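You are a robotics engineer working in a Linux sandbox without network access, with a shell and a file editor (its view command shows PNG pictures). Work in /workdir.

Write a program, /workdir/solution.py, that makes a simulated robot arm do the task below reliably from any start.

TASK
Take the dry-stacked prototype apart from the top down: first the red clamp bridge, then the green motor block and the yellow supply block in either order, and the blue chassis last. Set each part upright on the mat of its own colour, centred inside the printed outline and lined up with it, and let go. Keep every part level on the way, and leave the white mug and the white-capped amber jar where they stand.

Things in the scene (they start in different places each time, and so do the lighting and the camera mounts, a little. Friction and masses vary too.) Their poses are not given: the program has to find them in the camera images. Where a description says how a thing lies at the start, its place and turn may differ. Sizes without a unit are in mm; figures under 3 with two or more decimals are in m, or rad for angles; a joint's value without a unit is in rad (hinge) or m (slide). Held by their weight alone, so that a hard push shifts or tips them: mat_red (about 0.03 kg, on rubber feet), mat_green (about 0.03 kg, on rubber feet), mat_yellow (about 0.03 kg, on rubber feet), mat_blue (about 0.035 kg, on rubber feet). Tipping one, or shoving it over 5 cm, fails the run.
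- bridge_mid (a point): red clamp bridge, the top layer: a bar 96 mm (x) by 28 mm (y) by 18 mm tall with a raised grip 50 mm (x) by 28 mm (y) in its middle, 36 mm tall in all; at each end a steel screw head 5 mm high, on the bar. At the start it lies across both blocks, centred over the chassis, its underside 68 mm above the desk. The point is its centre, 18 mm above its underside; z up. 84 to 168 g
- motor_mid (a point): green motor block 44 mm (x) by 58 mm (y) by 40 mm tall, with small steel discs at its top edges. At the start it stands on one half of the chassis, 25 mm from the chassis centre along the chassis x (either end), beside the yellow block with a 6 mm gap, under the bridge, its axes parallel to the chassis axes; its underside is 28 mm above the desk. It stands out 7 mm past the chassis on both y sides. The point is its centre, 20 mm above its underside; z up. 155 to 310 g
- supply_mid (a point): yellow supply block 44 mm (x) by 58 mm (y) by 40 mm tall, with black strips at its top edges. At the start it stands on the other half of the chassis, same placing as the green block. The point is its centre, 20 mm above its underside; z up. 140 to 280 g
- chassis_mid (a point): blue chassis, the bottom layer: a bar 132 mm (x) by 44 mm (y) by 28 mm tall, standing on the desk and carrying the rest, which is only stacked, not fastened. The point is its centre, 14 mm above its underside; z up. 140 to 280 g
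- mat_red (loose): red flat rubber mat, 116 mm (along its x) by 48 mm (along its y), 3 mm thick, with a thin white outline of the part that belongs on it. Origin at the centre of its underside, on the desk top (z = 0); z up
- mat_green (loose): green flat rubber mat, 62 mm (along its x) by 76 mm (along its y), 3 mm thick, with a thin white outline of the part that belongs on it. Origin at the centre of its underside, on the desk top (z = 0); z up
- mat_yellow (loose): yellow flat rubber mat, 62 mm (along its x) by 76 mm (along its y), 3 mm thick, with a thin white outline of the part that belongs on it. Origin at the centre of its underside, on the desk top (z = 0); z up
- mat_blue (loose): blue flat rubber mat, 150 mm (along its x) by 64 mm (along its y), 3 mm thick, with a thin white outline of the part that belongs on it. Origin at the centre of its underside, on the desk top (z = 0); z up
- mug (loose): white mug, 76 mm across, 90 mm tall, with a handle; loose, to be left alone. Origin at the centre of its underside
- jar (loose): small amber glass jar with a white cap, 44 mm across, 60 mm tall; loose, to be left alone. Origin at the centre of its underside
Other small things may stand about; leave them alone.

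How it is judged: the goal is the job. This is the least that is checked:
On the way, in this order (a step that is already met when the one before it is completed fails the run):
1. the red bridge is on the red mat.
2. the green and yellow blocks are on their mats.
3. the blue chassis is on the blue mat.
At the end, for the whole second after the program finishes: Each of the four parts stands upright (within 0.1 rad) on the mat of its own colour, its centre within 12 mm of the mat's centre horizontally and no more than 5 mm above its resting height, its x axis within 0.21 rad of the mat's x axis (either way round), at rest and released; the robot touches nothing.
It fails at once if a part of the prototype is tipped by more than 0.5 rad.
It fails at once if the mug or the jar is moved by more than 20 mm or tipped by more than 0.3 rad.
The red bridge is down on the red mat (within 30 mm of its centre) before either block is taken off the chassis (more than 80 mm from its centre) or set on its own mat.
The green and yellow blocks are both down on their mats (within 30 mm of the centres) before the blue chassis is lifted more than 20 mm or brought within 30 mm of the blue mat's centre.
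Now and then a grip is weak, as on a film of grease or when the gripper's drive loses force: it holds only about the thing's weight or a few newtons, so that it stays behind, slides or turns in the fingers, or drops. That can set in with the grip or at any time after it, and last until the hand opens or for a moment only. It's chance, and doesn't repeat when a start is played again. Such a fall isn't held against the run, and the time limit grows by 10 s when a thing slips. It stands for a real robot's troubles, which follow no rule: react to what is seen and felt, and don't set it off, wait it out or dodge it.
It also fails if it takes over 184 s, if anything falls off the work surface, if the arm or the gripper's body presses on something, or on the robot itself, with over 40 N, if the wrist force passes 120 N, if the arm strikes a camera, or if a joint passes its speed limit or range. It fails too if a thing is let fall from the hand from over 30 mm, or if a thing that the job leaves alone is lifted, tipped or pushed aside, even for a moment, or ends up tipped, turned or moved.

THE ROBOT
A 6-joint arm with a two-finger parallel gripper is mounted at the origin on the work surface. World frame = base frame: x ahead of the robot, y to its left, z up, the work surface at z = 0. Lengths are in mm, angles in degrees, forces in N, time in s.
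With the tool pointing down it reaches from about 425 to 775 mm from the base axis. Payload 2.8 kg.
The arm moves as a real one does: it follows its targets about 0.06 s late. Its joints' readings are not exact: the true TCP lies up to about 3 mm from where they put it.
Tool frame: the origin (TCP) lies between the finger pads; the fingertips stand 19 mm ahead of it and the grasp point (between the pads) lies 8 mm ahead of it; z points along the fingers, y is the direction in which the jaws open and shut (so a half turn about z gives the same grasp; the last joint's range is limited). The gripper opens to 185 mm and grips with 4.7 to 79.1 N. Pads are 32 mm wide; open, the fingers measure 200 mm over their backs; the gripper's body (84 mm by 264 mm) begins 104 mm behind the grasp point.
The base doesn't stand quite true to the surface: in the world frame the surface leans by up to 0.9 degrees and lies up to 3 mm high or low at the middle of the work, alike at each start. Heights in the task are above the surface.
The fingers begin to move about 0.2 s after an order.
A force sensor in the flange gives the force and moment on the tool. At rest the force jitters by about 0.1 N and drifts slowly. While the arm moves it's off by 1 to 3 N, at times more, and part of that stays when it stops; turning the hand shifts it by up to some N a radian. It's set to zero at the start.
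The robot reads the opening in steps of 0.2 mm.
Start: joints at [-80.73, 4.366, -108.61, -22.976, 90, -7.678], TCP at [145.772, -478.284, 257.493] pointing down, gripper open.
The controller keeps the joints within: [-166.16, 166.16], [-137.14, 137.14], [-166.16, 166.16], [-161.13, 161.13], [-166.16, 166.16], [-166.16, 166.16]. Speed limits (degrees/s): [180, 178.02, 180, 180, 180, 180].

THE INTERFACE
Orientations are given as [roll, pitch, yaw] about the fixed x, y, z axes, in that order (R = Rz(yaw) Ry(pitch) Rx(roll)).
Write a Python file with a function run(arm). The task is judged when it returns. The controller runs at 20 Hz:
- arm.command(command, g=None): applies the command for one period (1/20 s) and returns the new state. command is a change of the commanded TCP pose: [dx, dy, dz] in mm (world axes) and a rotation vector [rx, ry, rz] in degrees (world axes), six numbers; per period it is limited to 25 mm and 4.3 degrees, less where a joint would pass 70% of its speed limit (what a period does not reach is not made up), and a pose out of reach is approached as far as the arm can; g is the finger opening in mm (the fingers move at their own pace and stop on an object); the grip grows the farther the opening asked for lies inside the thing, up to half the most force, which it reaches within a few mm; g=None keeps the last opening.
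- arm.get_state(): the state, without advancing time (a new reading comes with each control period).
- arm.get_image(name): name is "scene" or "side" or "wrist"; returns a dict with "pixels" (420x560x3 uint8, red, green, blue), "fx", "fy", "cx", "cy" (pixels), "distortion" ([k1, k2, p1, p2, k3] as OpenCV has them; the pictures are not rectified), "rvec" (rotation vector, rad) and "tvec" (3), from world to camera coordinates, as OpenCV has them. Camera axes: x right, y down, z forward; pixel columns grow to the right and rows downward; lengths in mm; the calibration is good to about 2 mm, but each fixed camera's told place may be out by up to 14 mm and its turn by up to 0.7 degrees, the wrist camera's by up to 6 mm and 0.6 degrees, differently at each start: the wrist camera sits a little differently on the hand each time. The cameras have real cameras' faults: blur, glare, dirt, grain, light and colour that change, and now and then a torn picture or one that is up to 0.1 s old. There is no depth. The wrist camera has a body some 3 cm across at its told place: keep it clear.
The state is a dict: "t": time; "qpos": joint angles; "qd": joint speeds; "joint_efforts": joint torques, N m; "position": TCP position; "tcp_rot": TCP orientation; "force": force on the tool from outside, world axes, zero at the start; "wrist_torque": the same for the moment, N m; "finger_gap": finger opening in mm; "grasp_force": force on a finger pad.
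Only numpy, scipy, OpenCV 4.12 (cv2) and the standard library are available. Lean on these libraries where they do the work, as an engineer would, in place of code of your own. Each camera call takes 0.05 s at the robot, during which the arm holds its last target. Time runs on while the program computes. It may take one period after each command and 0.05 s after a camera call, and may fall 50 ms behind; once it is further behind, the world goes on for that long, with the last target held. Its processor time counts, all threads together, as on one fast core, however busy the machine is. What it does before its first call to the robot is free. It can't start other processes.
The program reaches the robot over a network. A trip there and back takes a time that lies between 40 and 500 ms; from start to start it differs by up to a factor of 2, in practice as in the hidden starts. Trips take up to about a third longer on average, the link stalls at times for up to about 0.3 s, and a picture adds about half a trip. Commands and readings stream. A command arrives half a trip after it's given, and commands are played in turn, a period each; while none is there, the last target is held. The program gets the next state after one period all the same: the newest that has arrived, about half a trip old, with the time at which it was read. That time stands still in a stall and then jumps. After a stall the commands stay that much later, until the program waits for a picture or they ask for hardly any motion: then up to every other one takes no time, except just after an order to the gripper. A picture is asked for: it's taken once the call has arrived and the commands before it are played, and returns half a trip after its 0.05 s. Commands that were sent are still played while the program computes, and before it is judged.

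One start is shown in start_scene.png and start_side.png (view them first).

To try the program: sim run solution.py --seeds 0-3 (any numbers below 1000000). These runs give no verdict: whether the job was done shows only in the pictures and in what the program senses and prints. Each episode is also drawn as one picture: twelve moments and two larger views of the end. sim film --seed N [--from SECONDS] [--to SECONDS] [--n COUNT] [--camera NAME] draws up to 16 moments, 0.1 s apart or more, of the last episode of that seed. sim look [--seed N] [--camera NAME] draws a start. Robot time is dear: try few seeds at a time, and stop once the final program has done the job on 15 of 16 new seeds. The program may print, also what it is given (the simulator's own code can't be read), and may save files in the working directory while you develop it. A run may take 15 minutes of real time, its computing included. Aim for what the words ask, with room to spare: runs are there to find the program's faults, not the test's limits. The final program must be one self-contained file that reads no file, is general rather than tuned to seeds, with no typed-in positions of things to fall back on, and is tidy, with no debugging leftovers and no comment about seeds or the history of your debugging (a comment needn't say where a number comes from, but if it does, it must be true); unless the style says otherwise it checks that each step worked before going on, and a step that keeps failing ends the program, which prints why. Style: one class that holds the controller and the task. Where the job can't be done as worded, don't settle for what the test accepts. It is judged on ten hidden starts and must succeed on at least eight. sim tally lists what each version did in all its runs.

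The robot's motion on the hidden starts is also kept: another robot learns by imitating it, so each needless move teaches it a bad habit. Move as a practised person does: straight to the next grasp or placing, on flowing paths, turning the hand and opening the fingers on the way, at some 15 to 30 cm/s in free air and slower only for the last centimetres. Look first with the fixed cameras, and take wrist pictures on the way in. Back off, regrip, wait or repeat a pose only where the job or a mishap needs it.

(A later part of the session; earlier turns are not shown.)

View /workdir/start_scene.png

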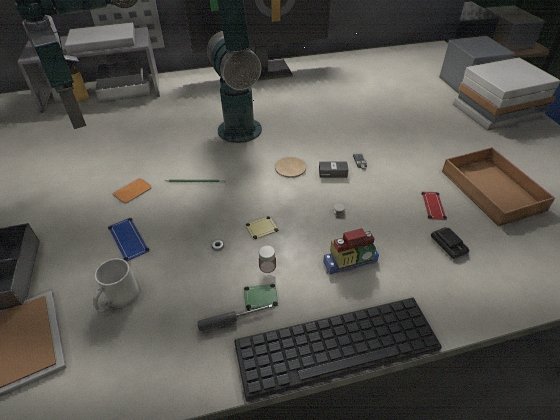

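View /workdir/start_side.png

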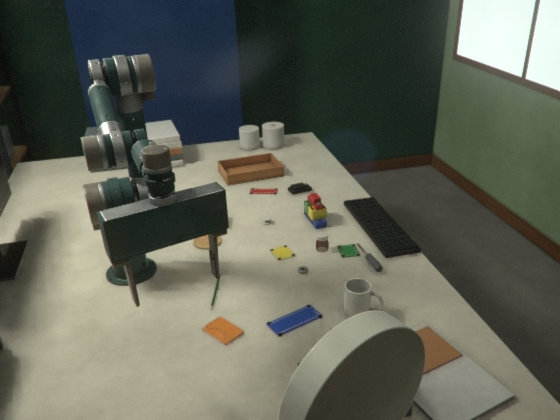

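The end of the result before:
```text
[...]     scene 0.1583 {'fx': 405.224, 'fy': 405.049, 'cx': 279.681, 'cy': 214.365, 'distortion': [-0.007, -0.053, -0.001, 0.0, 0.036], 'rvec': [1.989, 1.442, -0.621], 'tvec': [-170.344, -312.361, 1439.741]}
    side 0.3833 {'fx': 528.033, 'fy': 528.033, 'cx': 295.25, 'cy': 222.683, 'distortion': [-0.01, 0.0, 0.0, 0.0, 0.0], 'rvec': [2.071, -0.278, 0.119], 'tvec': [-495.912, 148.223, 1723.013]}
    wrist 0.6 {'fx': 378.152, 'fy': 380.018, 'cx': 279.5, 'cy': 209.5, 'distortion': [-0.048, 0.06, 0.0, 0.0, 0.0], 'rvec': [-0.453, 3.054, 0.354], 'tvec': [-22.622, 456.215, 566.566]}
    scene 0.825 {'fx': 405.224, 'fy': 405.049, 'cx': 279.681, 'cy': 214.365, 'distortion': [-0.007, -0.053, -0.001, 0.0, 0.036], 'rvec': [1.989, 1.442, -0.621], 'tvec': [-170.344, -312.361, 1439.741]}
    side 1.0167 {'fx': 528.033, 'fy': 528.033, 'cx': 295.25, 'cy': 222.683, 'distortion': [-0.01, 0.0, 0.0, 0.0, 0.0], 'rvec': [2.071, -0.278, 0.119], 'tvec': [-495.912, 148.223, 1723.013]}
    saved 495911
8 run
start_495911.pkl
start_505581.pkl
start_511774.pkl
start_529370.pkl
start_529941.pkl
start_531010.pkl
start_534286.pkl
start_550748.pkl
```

```bash
cd /workdir; i=0; for k in 529941 529370 550748 531010 505581 511774 534286 495911; do mv data/start_$k.pkl data/s$i.pkl; i=$((i+1)); done
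cat > ortho.py <<'E'
import pickle,cv2,numpy as np
from scipy.spatial.transform import Rotation as Ro
np.set_printoptions(precision=3,suppress=True)
for cam in ('scene','side'):
  T=[]
  for s in range(8):
    d=pickle.load(open(f'data/s{s}.pkl','rb'))
    im=d[cam][0]
    X,Y=np.meshgrid(np.arange(250,900,1.6),np.arange(-600,600,1.6),indexing='ij')
    P=np.stack([X,Y,0*X],-1).reshape(-1,3)
    K=np.array([[im['fx'],0,im['cx']],[0,im['fy'],im['cy']],[0,0,1]])
    uv=cv2.projectPoints(P,np.array(im['rvec']),np.array(im['tvec']),K,np.array(im['distortion']))[0].reshape(*X.shape,2).astype('f')
    T.append(cv2.remap(im['pixels'][...,::-1],uv,None,cv2.INTER_CUBIC))
  R=Ro.from_rotvec(im['rvec']).as_matrix(); print(cam,-R.T@im['tvec'])
  cv2.imwrite(f'o_{cam}.png',np.vstack([np.hstack(T[i:i+2]) for i in range(0,8,2)]))
im=d['wrist'][0];s=d['state']
R=Ro.from_rotvec(im['rvec']).as_matrix();c=-R.T@im['tvec']
Rt=Ro.from_euler('xyz',s['tcp_rot'],degrees=True).as_matrix()
print(Rt.T@(c-s['position']));print(Rt.T@R.T)
E
python3 ortho.py
```

View /workdir/o_scene.png

View /workdir/o_side.png

```text
scene [1233.857 -189.296  800.753]
side [  158.3   -1510.853   963.814]
[  73.846   22.961 -190.549]
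[[-0.001 -0.974 -0.227]
 [ 1.    -0.001  0.001]
 [-0.001 -0.227  0.974]]
```

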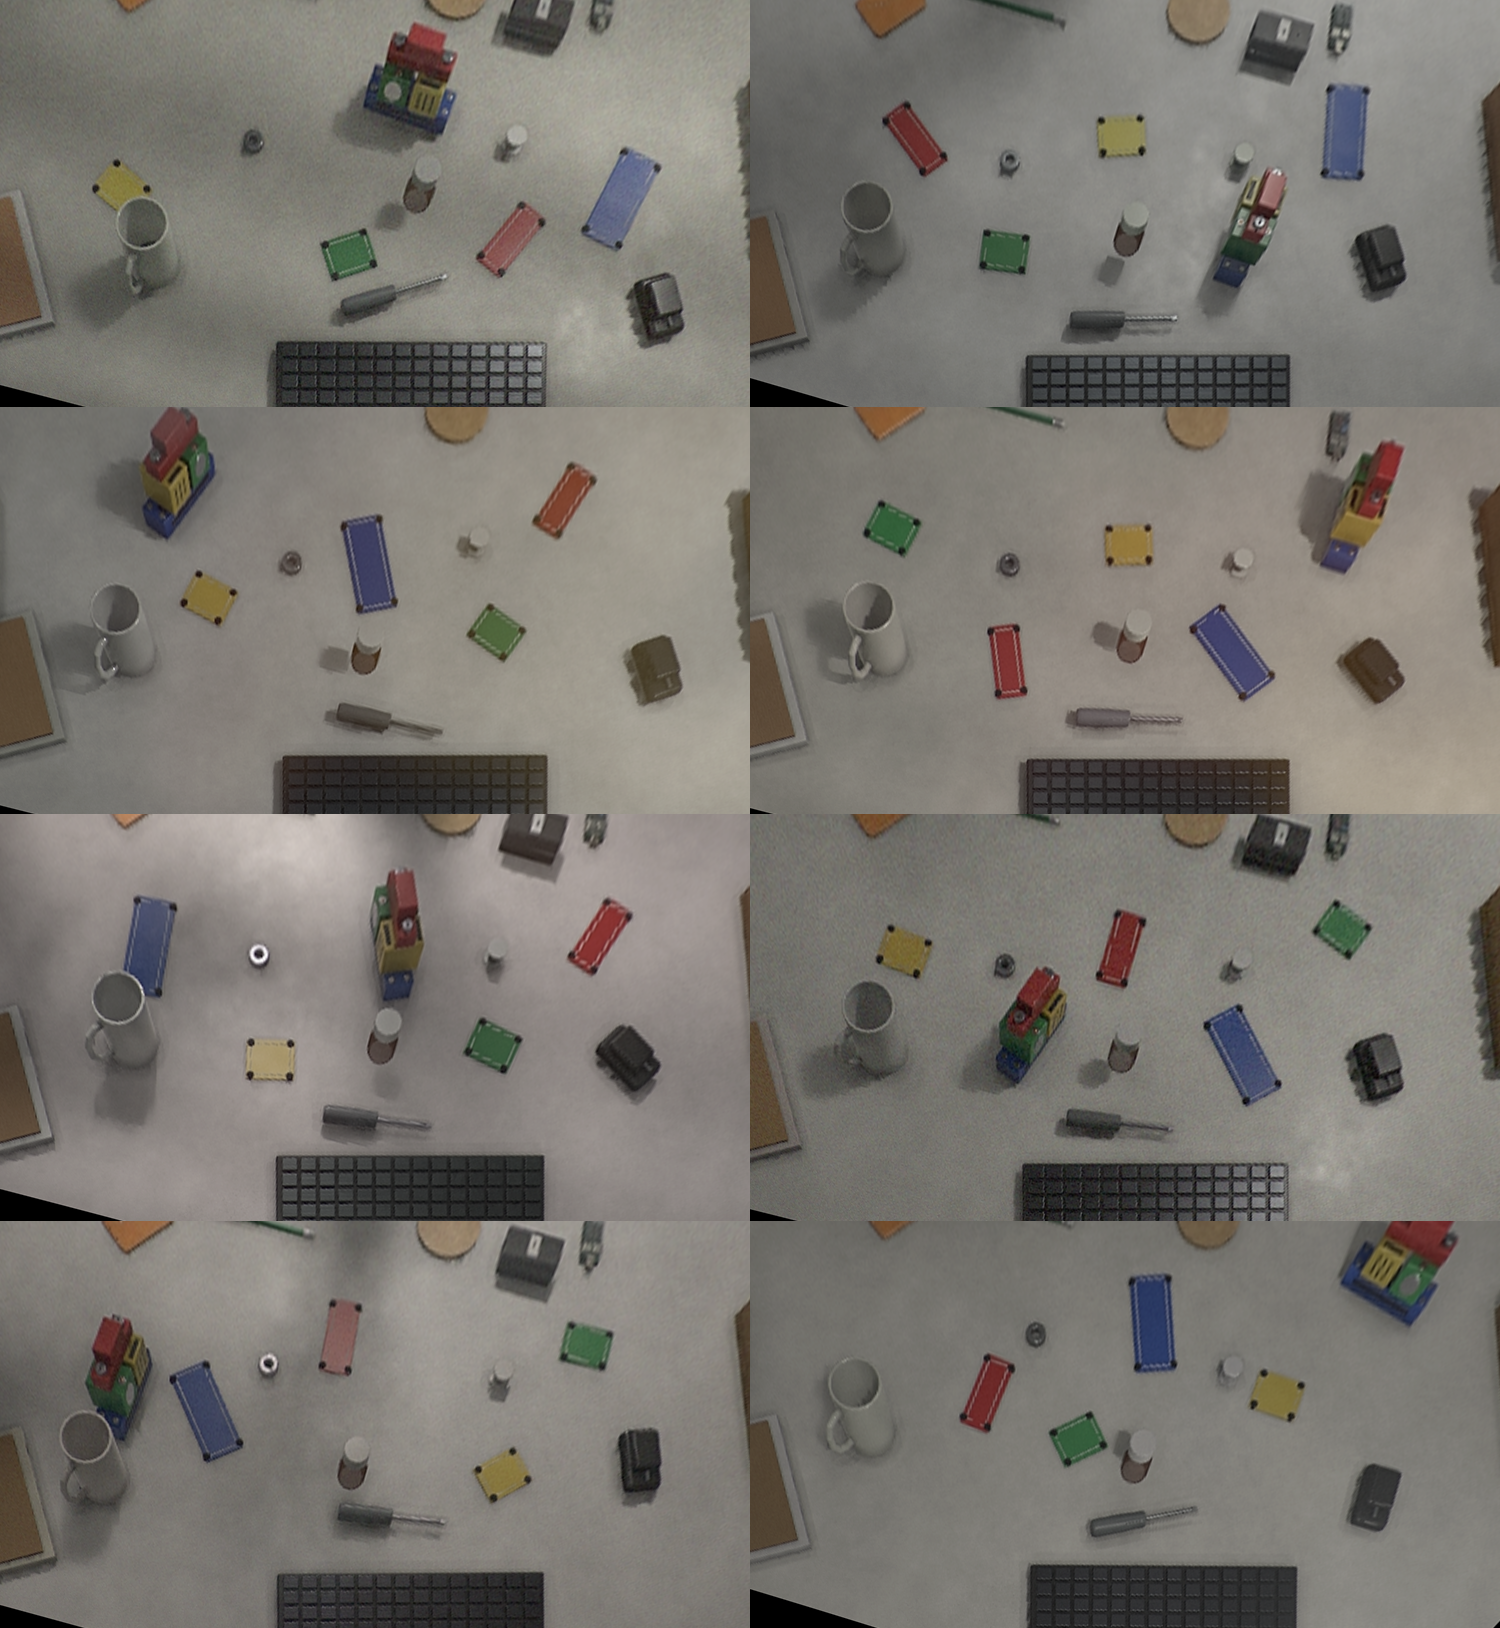

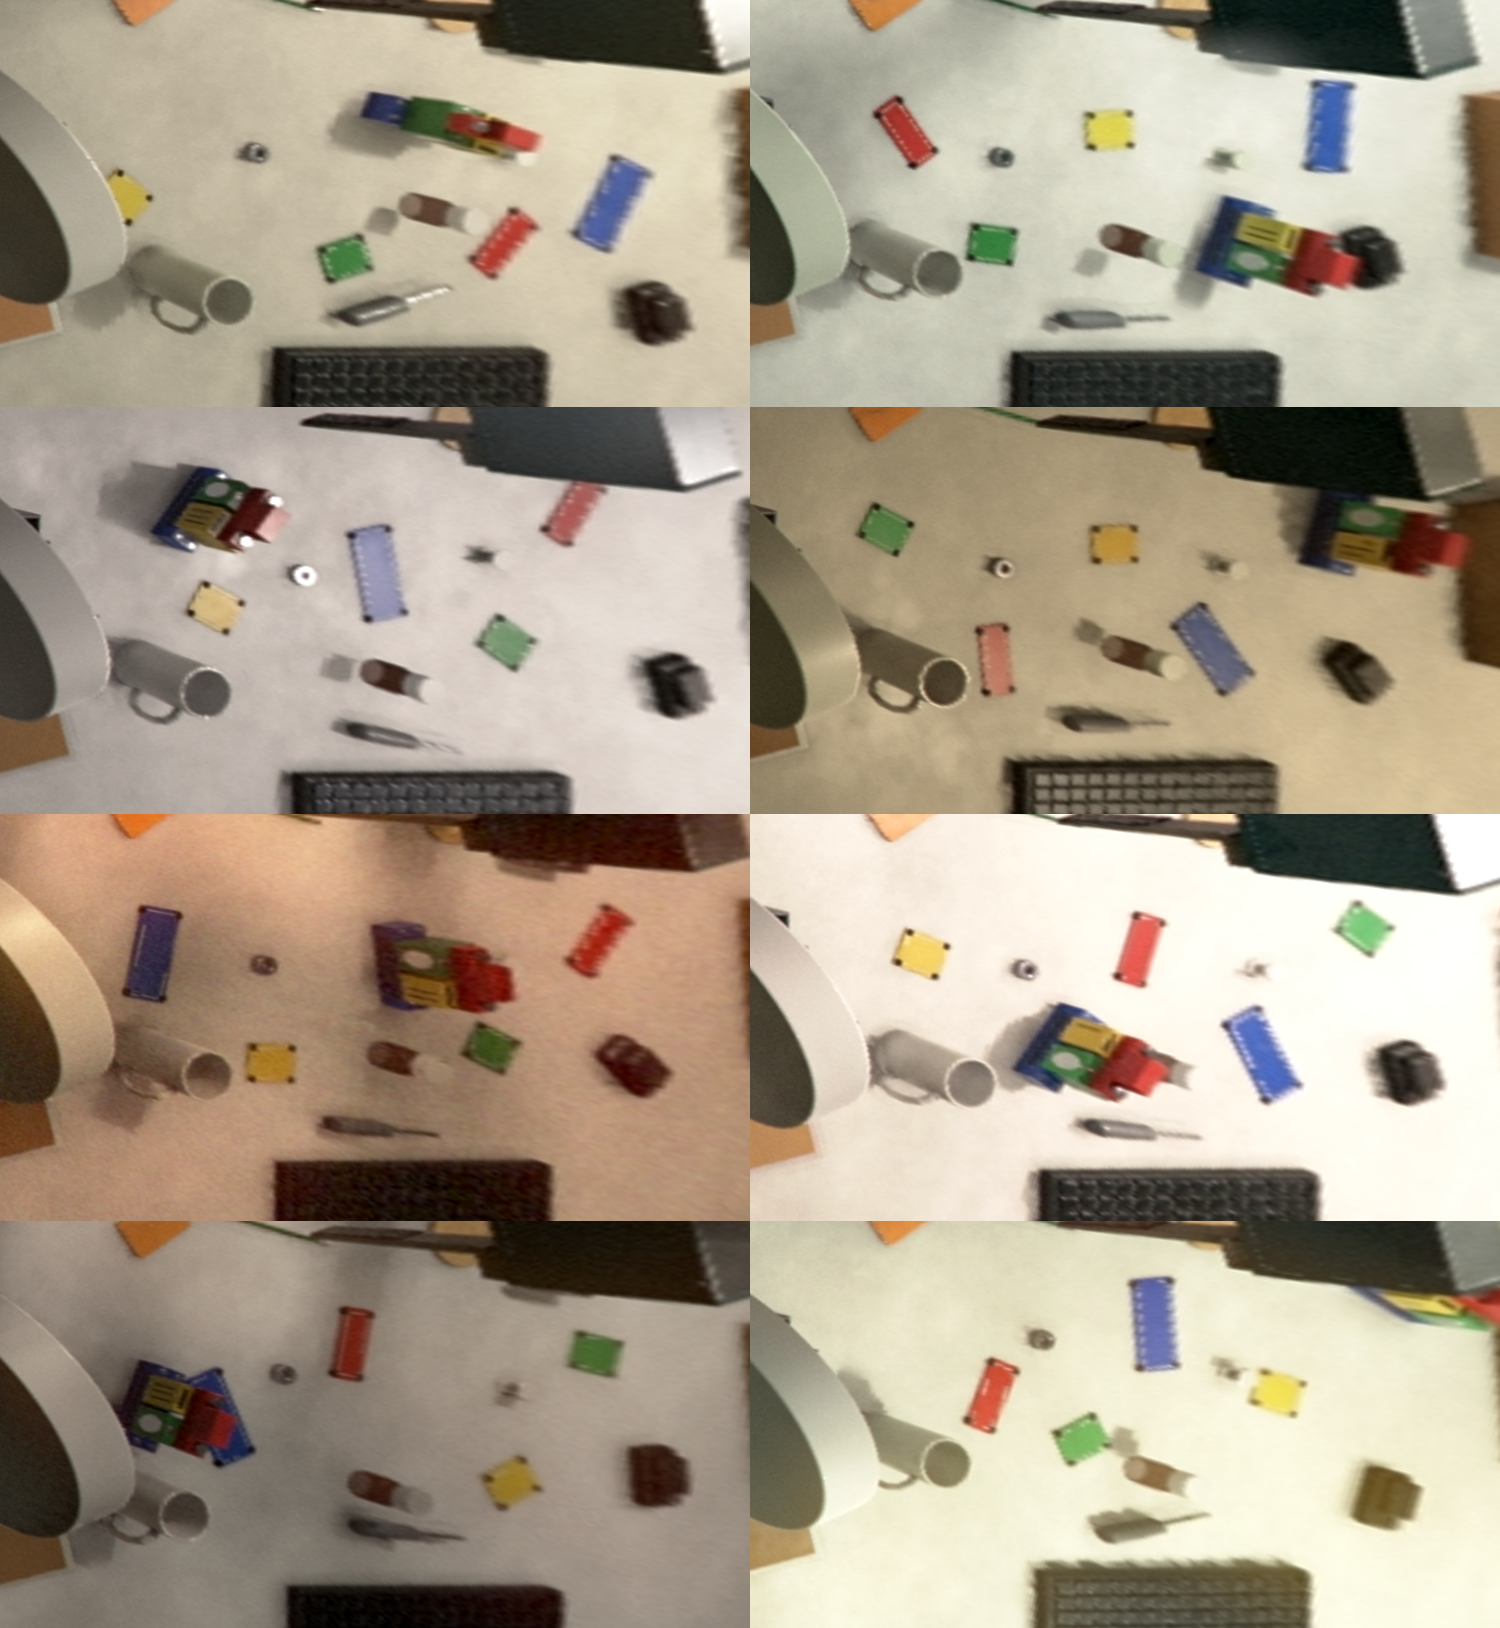

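```bash
cd /workdir; cat > t1.py <<'E'
import pickle,cv2,numpy as np
from scipy.spatial.transform import Rotation as Ro
T=[]
for s in range(8):
    d=pickle.load(open(f'data/s{s}.pkl','rb'));im=d['wrist'][0];st=d['state']
    Rt=Ro.from_euler('xyz',st['tcp_rot'],degrees=True).as_matrix()
    K=np.array([[im['fx'],0,im['cx']],[0,im['fy'],im['cy']],[0,0,1]])
    P=np.array([[x,y*sg,z] for x in(-16,16) for y in (92.3,100) for sg in(-1,1) for z in (19,)])@Rt.T+st['position']
    uv=cv2.projectPoints(P,np.array(im['rvec']),np.array(im['tvec']),K,np.array(im['distortion']))[0][:,0]
    I=(255*(im['pixels'][...,::-1]/255)**.5).astype('u1').copy()
    for p in uv: cv2.circle(I,tuple(np.round(p).astype(int)),1,(0,0,255),-1)
    T.append(I[170:])
cv2.imwrite('m.png',cv2.resize(np.vstack([np.hstack(T[i:i+2]) for i in range(0,8,2)]),None,fx=1.5,fy=1.5))
E
python3 t1.py
cat > probe1.py <<'E'
import pickle,numpy as np
from scipy.spatial.transform import Rotation as Ro
def run(arm):
    s=arm.get_state(); cur=np.array([145.772, -478.284, 257.493,-73.05]); log=[];pics=[]
    def cmd(d,g=None):
        s=arm.command([*d[:3],0,0,d[3]],g); log.append((cur.copy(),g,s))
    def go(p,T,g=None):
        nonlocal cur
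        a=cur.copy();n=int(T*20)
        for i in range(1,n+1):
            u=i/n;u=u*u*(3-2*u);q=a+(np.array(p)-a)*u;d=q-cur;cur=q;cmd(d,g)
    def pic(n=1):
        for i in range(n): im=arm.get_image('wrist');pics.append((im,arm.get_state(),cur.copy()))
    go([420,-250,220,-30],2);pic(2)
    go([420,59,200,76],2,70);pic(2)
    go([420,59,145,76],.6);pic(2)
    go([400,59,145,76],.5,28);go(cur,1);pic()
    go([620,215,110,-50],2.5);pic(2)
    pickle.dump((log,pics),open('data/p1.pkl','wb'))
E
sim run probe1.py --seeds 0
cat > t2.py <<'E'
import pickle,cv2,numpy as np
from scipy.spatial.transform import Rotation as Ro
np.set_printoptions(precision=2,suppress=True,linewidth=200)
log,pics=pickle.load(open('data/p1.pkl','rb'))
for c,g,s in log[::3]: print(round(s['t'],3),c,g,s['position'],s['tcp_rot'],s['qpos'],s['force'],s['finger_gap'])
for im,s,c in pics:
    R=Ro.from_rotvec(im['rvec']).as_matrix();C=-R.T@im['tvec']
    Rt=Ro.from_euler('xyz',s['tcp_rot'],degrees=True).as_matrix()
    print(s['t'],c,s['position'],Rt.T@(C-s['position']))
T=[p[0]['pixels'][...,::-1] for p in pics]
cv2.imwrite('m2.png',np.vstack([np.hstack(T[i:i+3]) for i in range(0,9,3)]))
E
python3 t2.py
```

View /workdir/m.png

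View /workdir/m2.png

```text
seed 0: ran (12.19 s)
  peaks (forces smoothed over 0.04 s; joint_speed as a share of its limit): {'wrist_N': 1.35, 'joint_speed': 0.46}
seed 0 drawn, picture: /workdir/pics/film_9_0.png
1 run
0.0 [ 146.28 -477.86  257.42  -72.97] None [ 145.69 -477.84  256.71] [-179.99    0.11  -73.05] [ -80.73    4.4  -108.66  -22.95   90.     -7.68] [0. 0. 0.] 184.62
0.142 [ 153.45 -471.89  256.44  -71.84] None [ 145.7  -477.84  256.71] [-179.98    0.11  -73.05] [ -80.73    4.4  -108.66  -22.95   90.     -7.68] [0.24 0.13 0.03] 184.62
0.267 [ 168.03 -459.76  254.45  -69.56] None [ 148.47 -475.91  257.25] [-180.      0.05  -72.68] [ -80.38    4.17 -108.84  -22.97   90.     -7.69] [-0.92 -1.06 -0.22] 184.62
0.433 [ 188.62 -442.61  251.63  -66.32] None [ 161.73 -464.55  255.25] [-179.99    0.05  -70.56] [ -78.61    3.28 -110.26  -23.49   90.     -8.05] [-1.71 -0.62 -0.02] 184.62
0.575 [ 213.84 -421.62  248.19  -62.36] None [ 178.51 -450.96  253.12] [-180.      0.01  -67.93] [ -76.32    2.33 -111.79  -24.12   90.     -8.39] [-2.27  0.66 -1.24] 184.62
0.717 [ 242.3  -397.93  244.3   -57.9 ] None [ 200.61 -432.46  250.13] [-180.      0.01  -64.46] [ -73.17    1.25 -113.6   -24.84   90.     -8.71] [-2.38 -0.59 -0.24] 184.62
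0.875 [ 272.61 -372.7   240.15  -53.14] None [ 229.2  -408.58  246.3 ] [180.    -0.   -59.97] [ -68.91    0.22 -115.53  -25.75   90.     -8.94] [-2.41 -0.08 -0.6 ] 184.62
1.042 [ 303.38 -347.08  235.94  -48.31] None [ 262.21 -380.98  241.83] [180.    -0.01 -54.77] [ -63.77   -0.39 -117.17  -26.79   90.     -9.  ] [-2.61  0.54  0.6 ] 184.62
1.183 [ 333.23 -322.23  231.86  -43.62] None [ 291.22 -356.66  238.31] [179.99  -0.06 -50.11] [ -59.11   -0.45 -118.09  -27.71   90.     -9.  ] [-2.78 -0.56 -0.5 ] 184.62
1.325 [ 360.77 -299.31  228.1   -39.3 ] None [ 320.09 -332.83  236.51] [179.95  -0.33 -45.47] [ -54.44   -0.19 -118.5   -28.64   90.     -8.97] [-4.56 -0.11 -0.16] 184.62
1.483 [ 384.6  -279.47  224.84  -35.56] None [ 349.82 -306.87  231.47] [179.97  -0.21 -40.71] [ -49.51    0.85 -118.53  -29.6    90.     -8.8 ] [-3.85 -0.06  0.64] 184.62
1.633 [ 403.34 -263.87  222.28  -32.62] None [ 373.25 -284.07  225.14] [-179.97    0.17  -36.74] [ -45.46    2.14 -118.35  -30.33   90.     -8.72] [-4.36 -0.26  0.47] 184.62
1.783 [ 415.6  -253.66  220.6   -30.69] None [ 393.45 -267.47  222.6 ] [-179.98    0.14  -33.58] [ -42.28    3.4  -117.64  -30.9    90.     -8.71] [-6.36 -0.04 -0.29] 184.62
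1.933 [ 420. -250.  220.  -30.] None [ 409.3  -255.11  220.69] [-179.98    0.11  -31.19] [ -39.9     4.57 -116.84  -31.29   90.     -8.71] [-4.27 -0.21  0.22] 184.62
2.608 [ 420.   -245.05  219.68  -28.3 ] 70 [ 420.18 -249.57  220.01] [180.    -0.   -29.95] [ -38.57    5.56 -115.98  -31.54   90.     -8.62] [-5.35 -1.   -0.53] 184.62
2.733 [ 420.   -231.23  218.78  -23.56] 70 [ 420.68 -249.24  220.22] [179.99  -0.06 -29.4 ] [ -38.5     5.56 -115.98  -31.6    90.     -9.1 ] [-5.77 -1.54 -0.95] 184.62
2.9 [ 420.   -210.11  217.42  -16.32] 70 [ 421.11 -238.19  219.31] [179.99  -0.05 -25.32] [ -37.43    4.87 -116.98  -31.9    90.    -12.11] [-5.41 -2.62  0.1 ] 170.17000000000002
3.058 [ 420.   -183.26  215.68   -7.1 ] 70 [ 421.12 -217.6   218.09] [179.98  -0.05 -18.32] [ -35.43    3.49 -118.82  -32.36   90.    -17.11] [-6.18 -2.08  0.75] 141.1
3.192 [ 420.   -152.23  213.67    3.54] 70 [ 421.17 -197.03  216.87] [179.98  -0.06 -11.37] [ -33.33    2.21 -120.49  -32.77   90.    -21.96] [-7.12 -2.11  0.19] 115.94000000000001
3.358 [ 420.   -118.6   211.5    15.08] 70 [ 421.36 -166.99  215.03] [179.96  -0.06  -0.99] [ -30.1     0.55 -122.68  -33.31   90.    -29.1 ] [-8.18 -5.34 -0.64] 84.66000000000001
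3.508 [420.   -83.92 209.25  26.97] 70 [ 421.38 -133.88  212.97] [179.96  -0.06  10.26] [ -26.32   -1.   -124.74  -33.81   90.    -36.57] [-7.65 -4.94 -1.19] 70.72
3.658 [420.   -49.77 207.04  38.69] 70 [421.48 -99.24 210.82] [179.94  -0.06  22.07] [ -22.13   -2.26 -126.48  -34.31   90.    -44.2 ] [-9.47 -7.31 -0.88] 70.04
3.8 [420.   -17.7  204.96  49.69] 70 [421.55 -66.4  208.75] [179.93  -0.05  33.27] [ -17.96   -3.06 -127.74  -34.77   90.    -51.23] [-8.3  -8.56  0.52] 70.04
3.95 [420.    10.72 203.12  59.44] 70 [421.61 -32.98 206.6 ] [179.93  -0.05  44.66] [ -13.56   -3.45 -128.64  -35.28   90.    -58.22] [-8.5  -8.8  -0.61] 70.04
4.108 [420.    33.92 201.62  67.4 ] 70 [421.68  -0.94 204.99] [179.87  -0.06  55.58] [  -9.25   -3.49 -129.14  -35.8    90.    -64.82] [ -7.27 -10.82   0.24] 70.04
4.258 [420.    50.35 200.56  73.03] 70 [422.04  24.71 205.08] [179.64  -0.13  64.32] [  -5.74   -3.39 -129.26  -36.26   90.    -70.06] [ -6.95 -12.33   0.54] 70.04
4.4 [420.    58.43 200.04  75.8 ] 70 [421.64  43.34 203.52] [179.68  -0.1   70.64] [  -3.2    -3.   -129.26  -36.59   90.    -73.84] [ -7.64 -11.47   0.  ] 70.04
5.075 [420.    59.   195.93  76.  ] None [420.45  58.97 200.5 ] [179.93  -0.02  75.99] [  -1.07   -2.45 -129.26  -36.88   90.    -77.06] [ -6.39 -12.99  -0.28] 70.04
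5.225 [420.    59.   179.31  76.  ] None [421.52  58.95 199.39] [179.71  -0.07  75.99] [  -1.07   -2.2  -129.54  -37.65   90.    -77.06] [ -5.97 -13.11   1.34] 70.04
5.367 [420.    59.   159.26  76.  ] None [421.46  58.95 186.79] [179.7   -0.07  75.99] [  -1.07   -0.57 -131.34  -41.08   90.    -77.06] [ -6.28 -12.64   1.22] 70.04
5.525 [420.    59.   146.08  76.  ] None [420.5   58.97 166.44] [179.91  -0.02  75.99] [  -1.07    2.31 -133.94  -46.34   90.    -77.06] [ -6.42 -13.15   1.2 ] 70.04
6.158 [417.92  59.   145.    76.  ] 28 [419.44  58.98 144.1 ] [-179.88    0.03   75.99] [  -1.07    5.96 -136.6   -52.45   90.    -77.06] [ -6.37 -12.3   -0.12] 70.04
6.292 [410.  59. 145.  76.] 28 [419.67  58.98 145.03] [179.99  -0.    75.99] [  -1.07    5.83 -136.61  -52.45   90.    -77.06] [ -6.08 -12.95  -0.17] 70.04
6.433 [402.08  59.   145.    76.  ] 28 [414.68  59.07 145.69] [179.89  -0.02  76.02] [  -1.07    5.01 -137.5   -52.62   90.    -77.09] [ -6.32 -12.76  -0.19] 64.77000000000001
6.592 [400.  59. 145.  76.] None [404.48  59.27 145.23] [179.98  -0.01  76.02] [  -1.07    3.63 -139.16  -52.81   90.    -77.1 ] [ -6.88 -12.67  -0.51] 37.400000000000006
6.758 [400.  59. 145.  76.] None [399.8   59.35 145.29] [179.96  -0.01  76.05] [  -1.07    2.93 -139.94  -52.91   90.    -77.12] [ -6.79 -12.55   0.02] 28.220000000000002
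6.908 [400.  59. 145.  76.] None [399.74  59.35 145.29] [179.96  -0.01  76.05] [  -1.07    2.92 -139.95  -52.92   90.    -77.12] [ -6.49 -12.38  -0.44] 28.05
7.042 [400.  59. 145.  76.] None [399.75  59.36 145.3 ] [179.96  -0.01  76.05] [  -1.07    2.92 -139.95  -52.92   90.    -77.12] [ -6.3  -12.23  -0.15] 28.05
7.2 [400.  59. 145.  76.] None [399.74  59.36 145.29] [179.96  -0.01  76.05] [  -1.07    2.92 -139.95  -52.92   90.    -77.12] [ -6.28 -12.3   -0.44] 28.05
7.358 [400.  59. 145.  76.] None [399.74  59.35 145.29] [179.96  -0.01  76.05] [  -1.07    2.92 -139.95  -52.92   90.    -77.12] [ -6.18 -12.57  -0.43] 28.05
7.5 [400.  59. 145.  76.] None [399.74  59.35 145.29] [179.96  -0.01  76.05] [  -1.07    2.92 -139.95  -52.92   90.    -77.12] [ -6.22 -12.74  -0.22] 28.05
7.9 [401.03  59.73 144.84  75.41] None [399.61  59.15 144.74] [-179.96    0.01   76.02] [  -1.1     3.   -139.95  -52.91   90.    -77.12] [ -6.15 -12.23  -0.28] 28.05
8.058 [406.16  63.37 144.02  72.47] None [399.5   59.08 144.11] [-179.88    0.03   75.71] [  -1.11    3.1  -139.95  -52.92   90.    -76.82] [ -6.13 -12.23  -0.63] 28.05
8.192 [415.09  69.7  142.6   67.36] None [402.67  59.88 143.65] [-179.89    0.03   73.66] [  -0.99    3.68 -139.47  -53.03   90.    -74.64] [ -6.96 -12.41   0.44] 28.05
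8.342 [427.26  78.33 140.66  60.39] None [409.96  64.44 142.59] [-179.9     0.04   69.6 ] [  -0.33    5.03 -138.27  -53.19   90.    -69.93] [ -7.92 -12.93   0.96] 28.05
8.508 [442.09  88.84 138.3   51.9 ] None [421.96  72.87 140.61] [-179.89    0.06   62.65] [   0.82    7.25 -136.2   -53.33   90.    -61.83] [ -8.16 -10.27  -0.19] 28.05
8.633 [459.   100.84 135.61  42.21] None [433.55  80.93 138.79] [-179.91    0.06   56.08] [   1.86    9.3  -134.14  -53.33   90.    -54.22] [ -8.07 -12.23  -1.11] 28.05
8.808 [477.44 113.91 132.68  31.65] None [453.69  94.2  136.82] [179.88  -0.13  45.35] [   3.44   12.53 -130.62  -53.33   90.    -41.91] [-8.4  -9.49 -0.49] 28.05
8.942 [496.83 127.66 129.6   20.54] None [469.14 104.89 134.51] [179.88  -0.19  36.78] [   4.61   15.05 -127.64  -52.91   90.    -32.17] [-10.32  -9.46  -0.34] 28.05
9.108 [516.6  141.68 126.45   9.22] None [489.96 119.59 131.16] [179.93  -0.2   24.73] [   6.1    18.39 -123.36  -51.96   90.    -18.63] [-9.99 -7.38  0.01] 28.05
9.242 [536.17 155.56 123.34  -1.99] None [507.52 131.94 128.28] [179.97  -0.2   14.73] [   7.25   21.14 -119.6   -50.94   90.     -7.48] [-8.78 -5.4  -0.59] 28.05
9.408 [554.99 168.9  120.34 -12.77] None [529.52 147.4  124.71] [-179.98   -0.2     2.19] [   8.57   24.52 -114.68  -49.4    90.      6.38] [-8.95 -4.21  1.42] 28.05
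9.533 [572.48 181.3  117.56 -22.78] None [545.64 158.72 122.1 ] [-179.94   -0.19   -6.99] [   9.47   26.97 -110.93  -48.1    90.     16.45] [-7.12 -3.1  -0.67] 28.05
9.708 [588.07 192.36 115.08 -31.71] None [564.77 172.25 118.86] [-179.92   -0.15  -18.07] [  10.46   29.9  -106.28  -46.34   90.     28.53] [-7.66 -2.22 -0.77] 28.05
9.858 [601.18 201.66 112.99 -39.22] None [581.8  184.06 116.38] [-179.87   -0.16  -27.53] [  11.27   32.45 -102.03  -44.69   90.     38.79] [-6.66 -1.36 -0.2 ] 28.05
10.008 [611.26 208.8  111.39 -44.99] None [596.33 194.28 113.93] [-179.85   -0.14  -35.78] [ 11.93  34.7  -98.23 -43.12  90.    47.71] [-5.53  0.34 -1.21] 28.05
10.133 [617.72 213.38 110.36 -48.69] None [606.39 201.33 112.32] [-179.83   -0.12  -41.47] [ 12.36  36.25 -95.52 -41.98  90.    53.83] [-3.39 -0.05 -1.37] 28.05
10.308 [620. 215. 110. -50.] None [616.66 208.51 110.69] [-179.81   -0.11  -47.23] [ 12.79  37.86 -92.69 -40.76  90.    60.02] [-3.46 -0.59 -0.17] 28.05
2.1833 [ 420. -250.  220.  -30.] [ 419.75 -249.24  219.72] [  73.21   23.61 -190.65]
2.4583 [ 420. -250.  220.  -30.] [ 420.1  -249.52  220.19] [  73.75   22.94 -190.31]
4.7333 [420.  59. 200.  76.] [420.47  58.97 200.74] [  72.96   23.49 -191.01]
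4.975 [420.  59. 200.  76.] [420.46  58.97 200.56] [  73.84   22.95 -190.68]
5.825 [420.  59. 145.  76.] [419.12  58.99 143.29] [  73.83   22.9  -192.15]
6.0583 [420.  59. 145.  76.] [419.31  58.98 143.63] [  73.86   23.01 -190.28]
7.8 [400.  59. 145.  76.] [399.6   59.35 144.8 ] [  73.85   22.94 -190.71]
10.5917 [620. 215. 110. -50.] [620.94 213.23 109.62] [  74.82   23.46 -190.76]
10.8167 [620. 215. 110. -50.] [619.92 214.5  109.18] [  74.39   23.18 -190.72]
```

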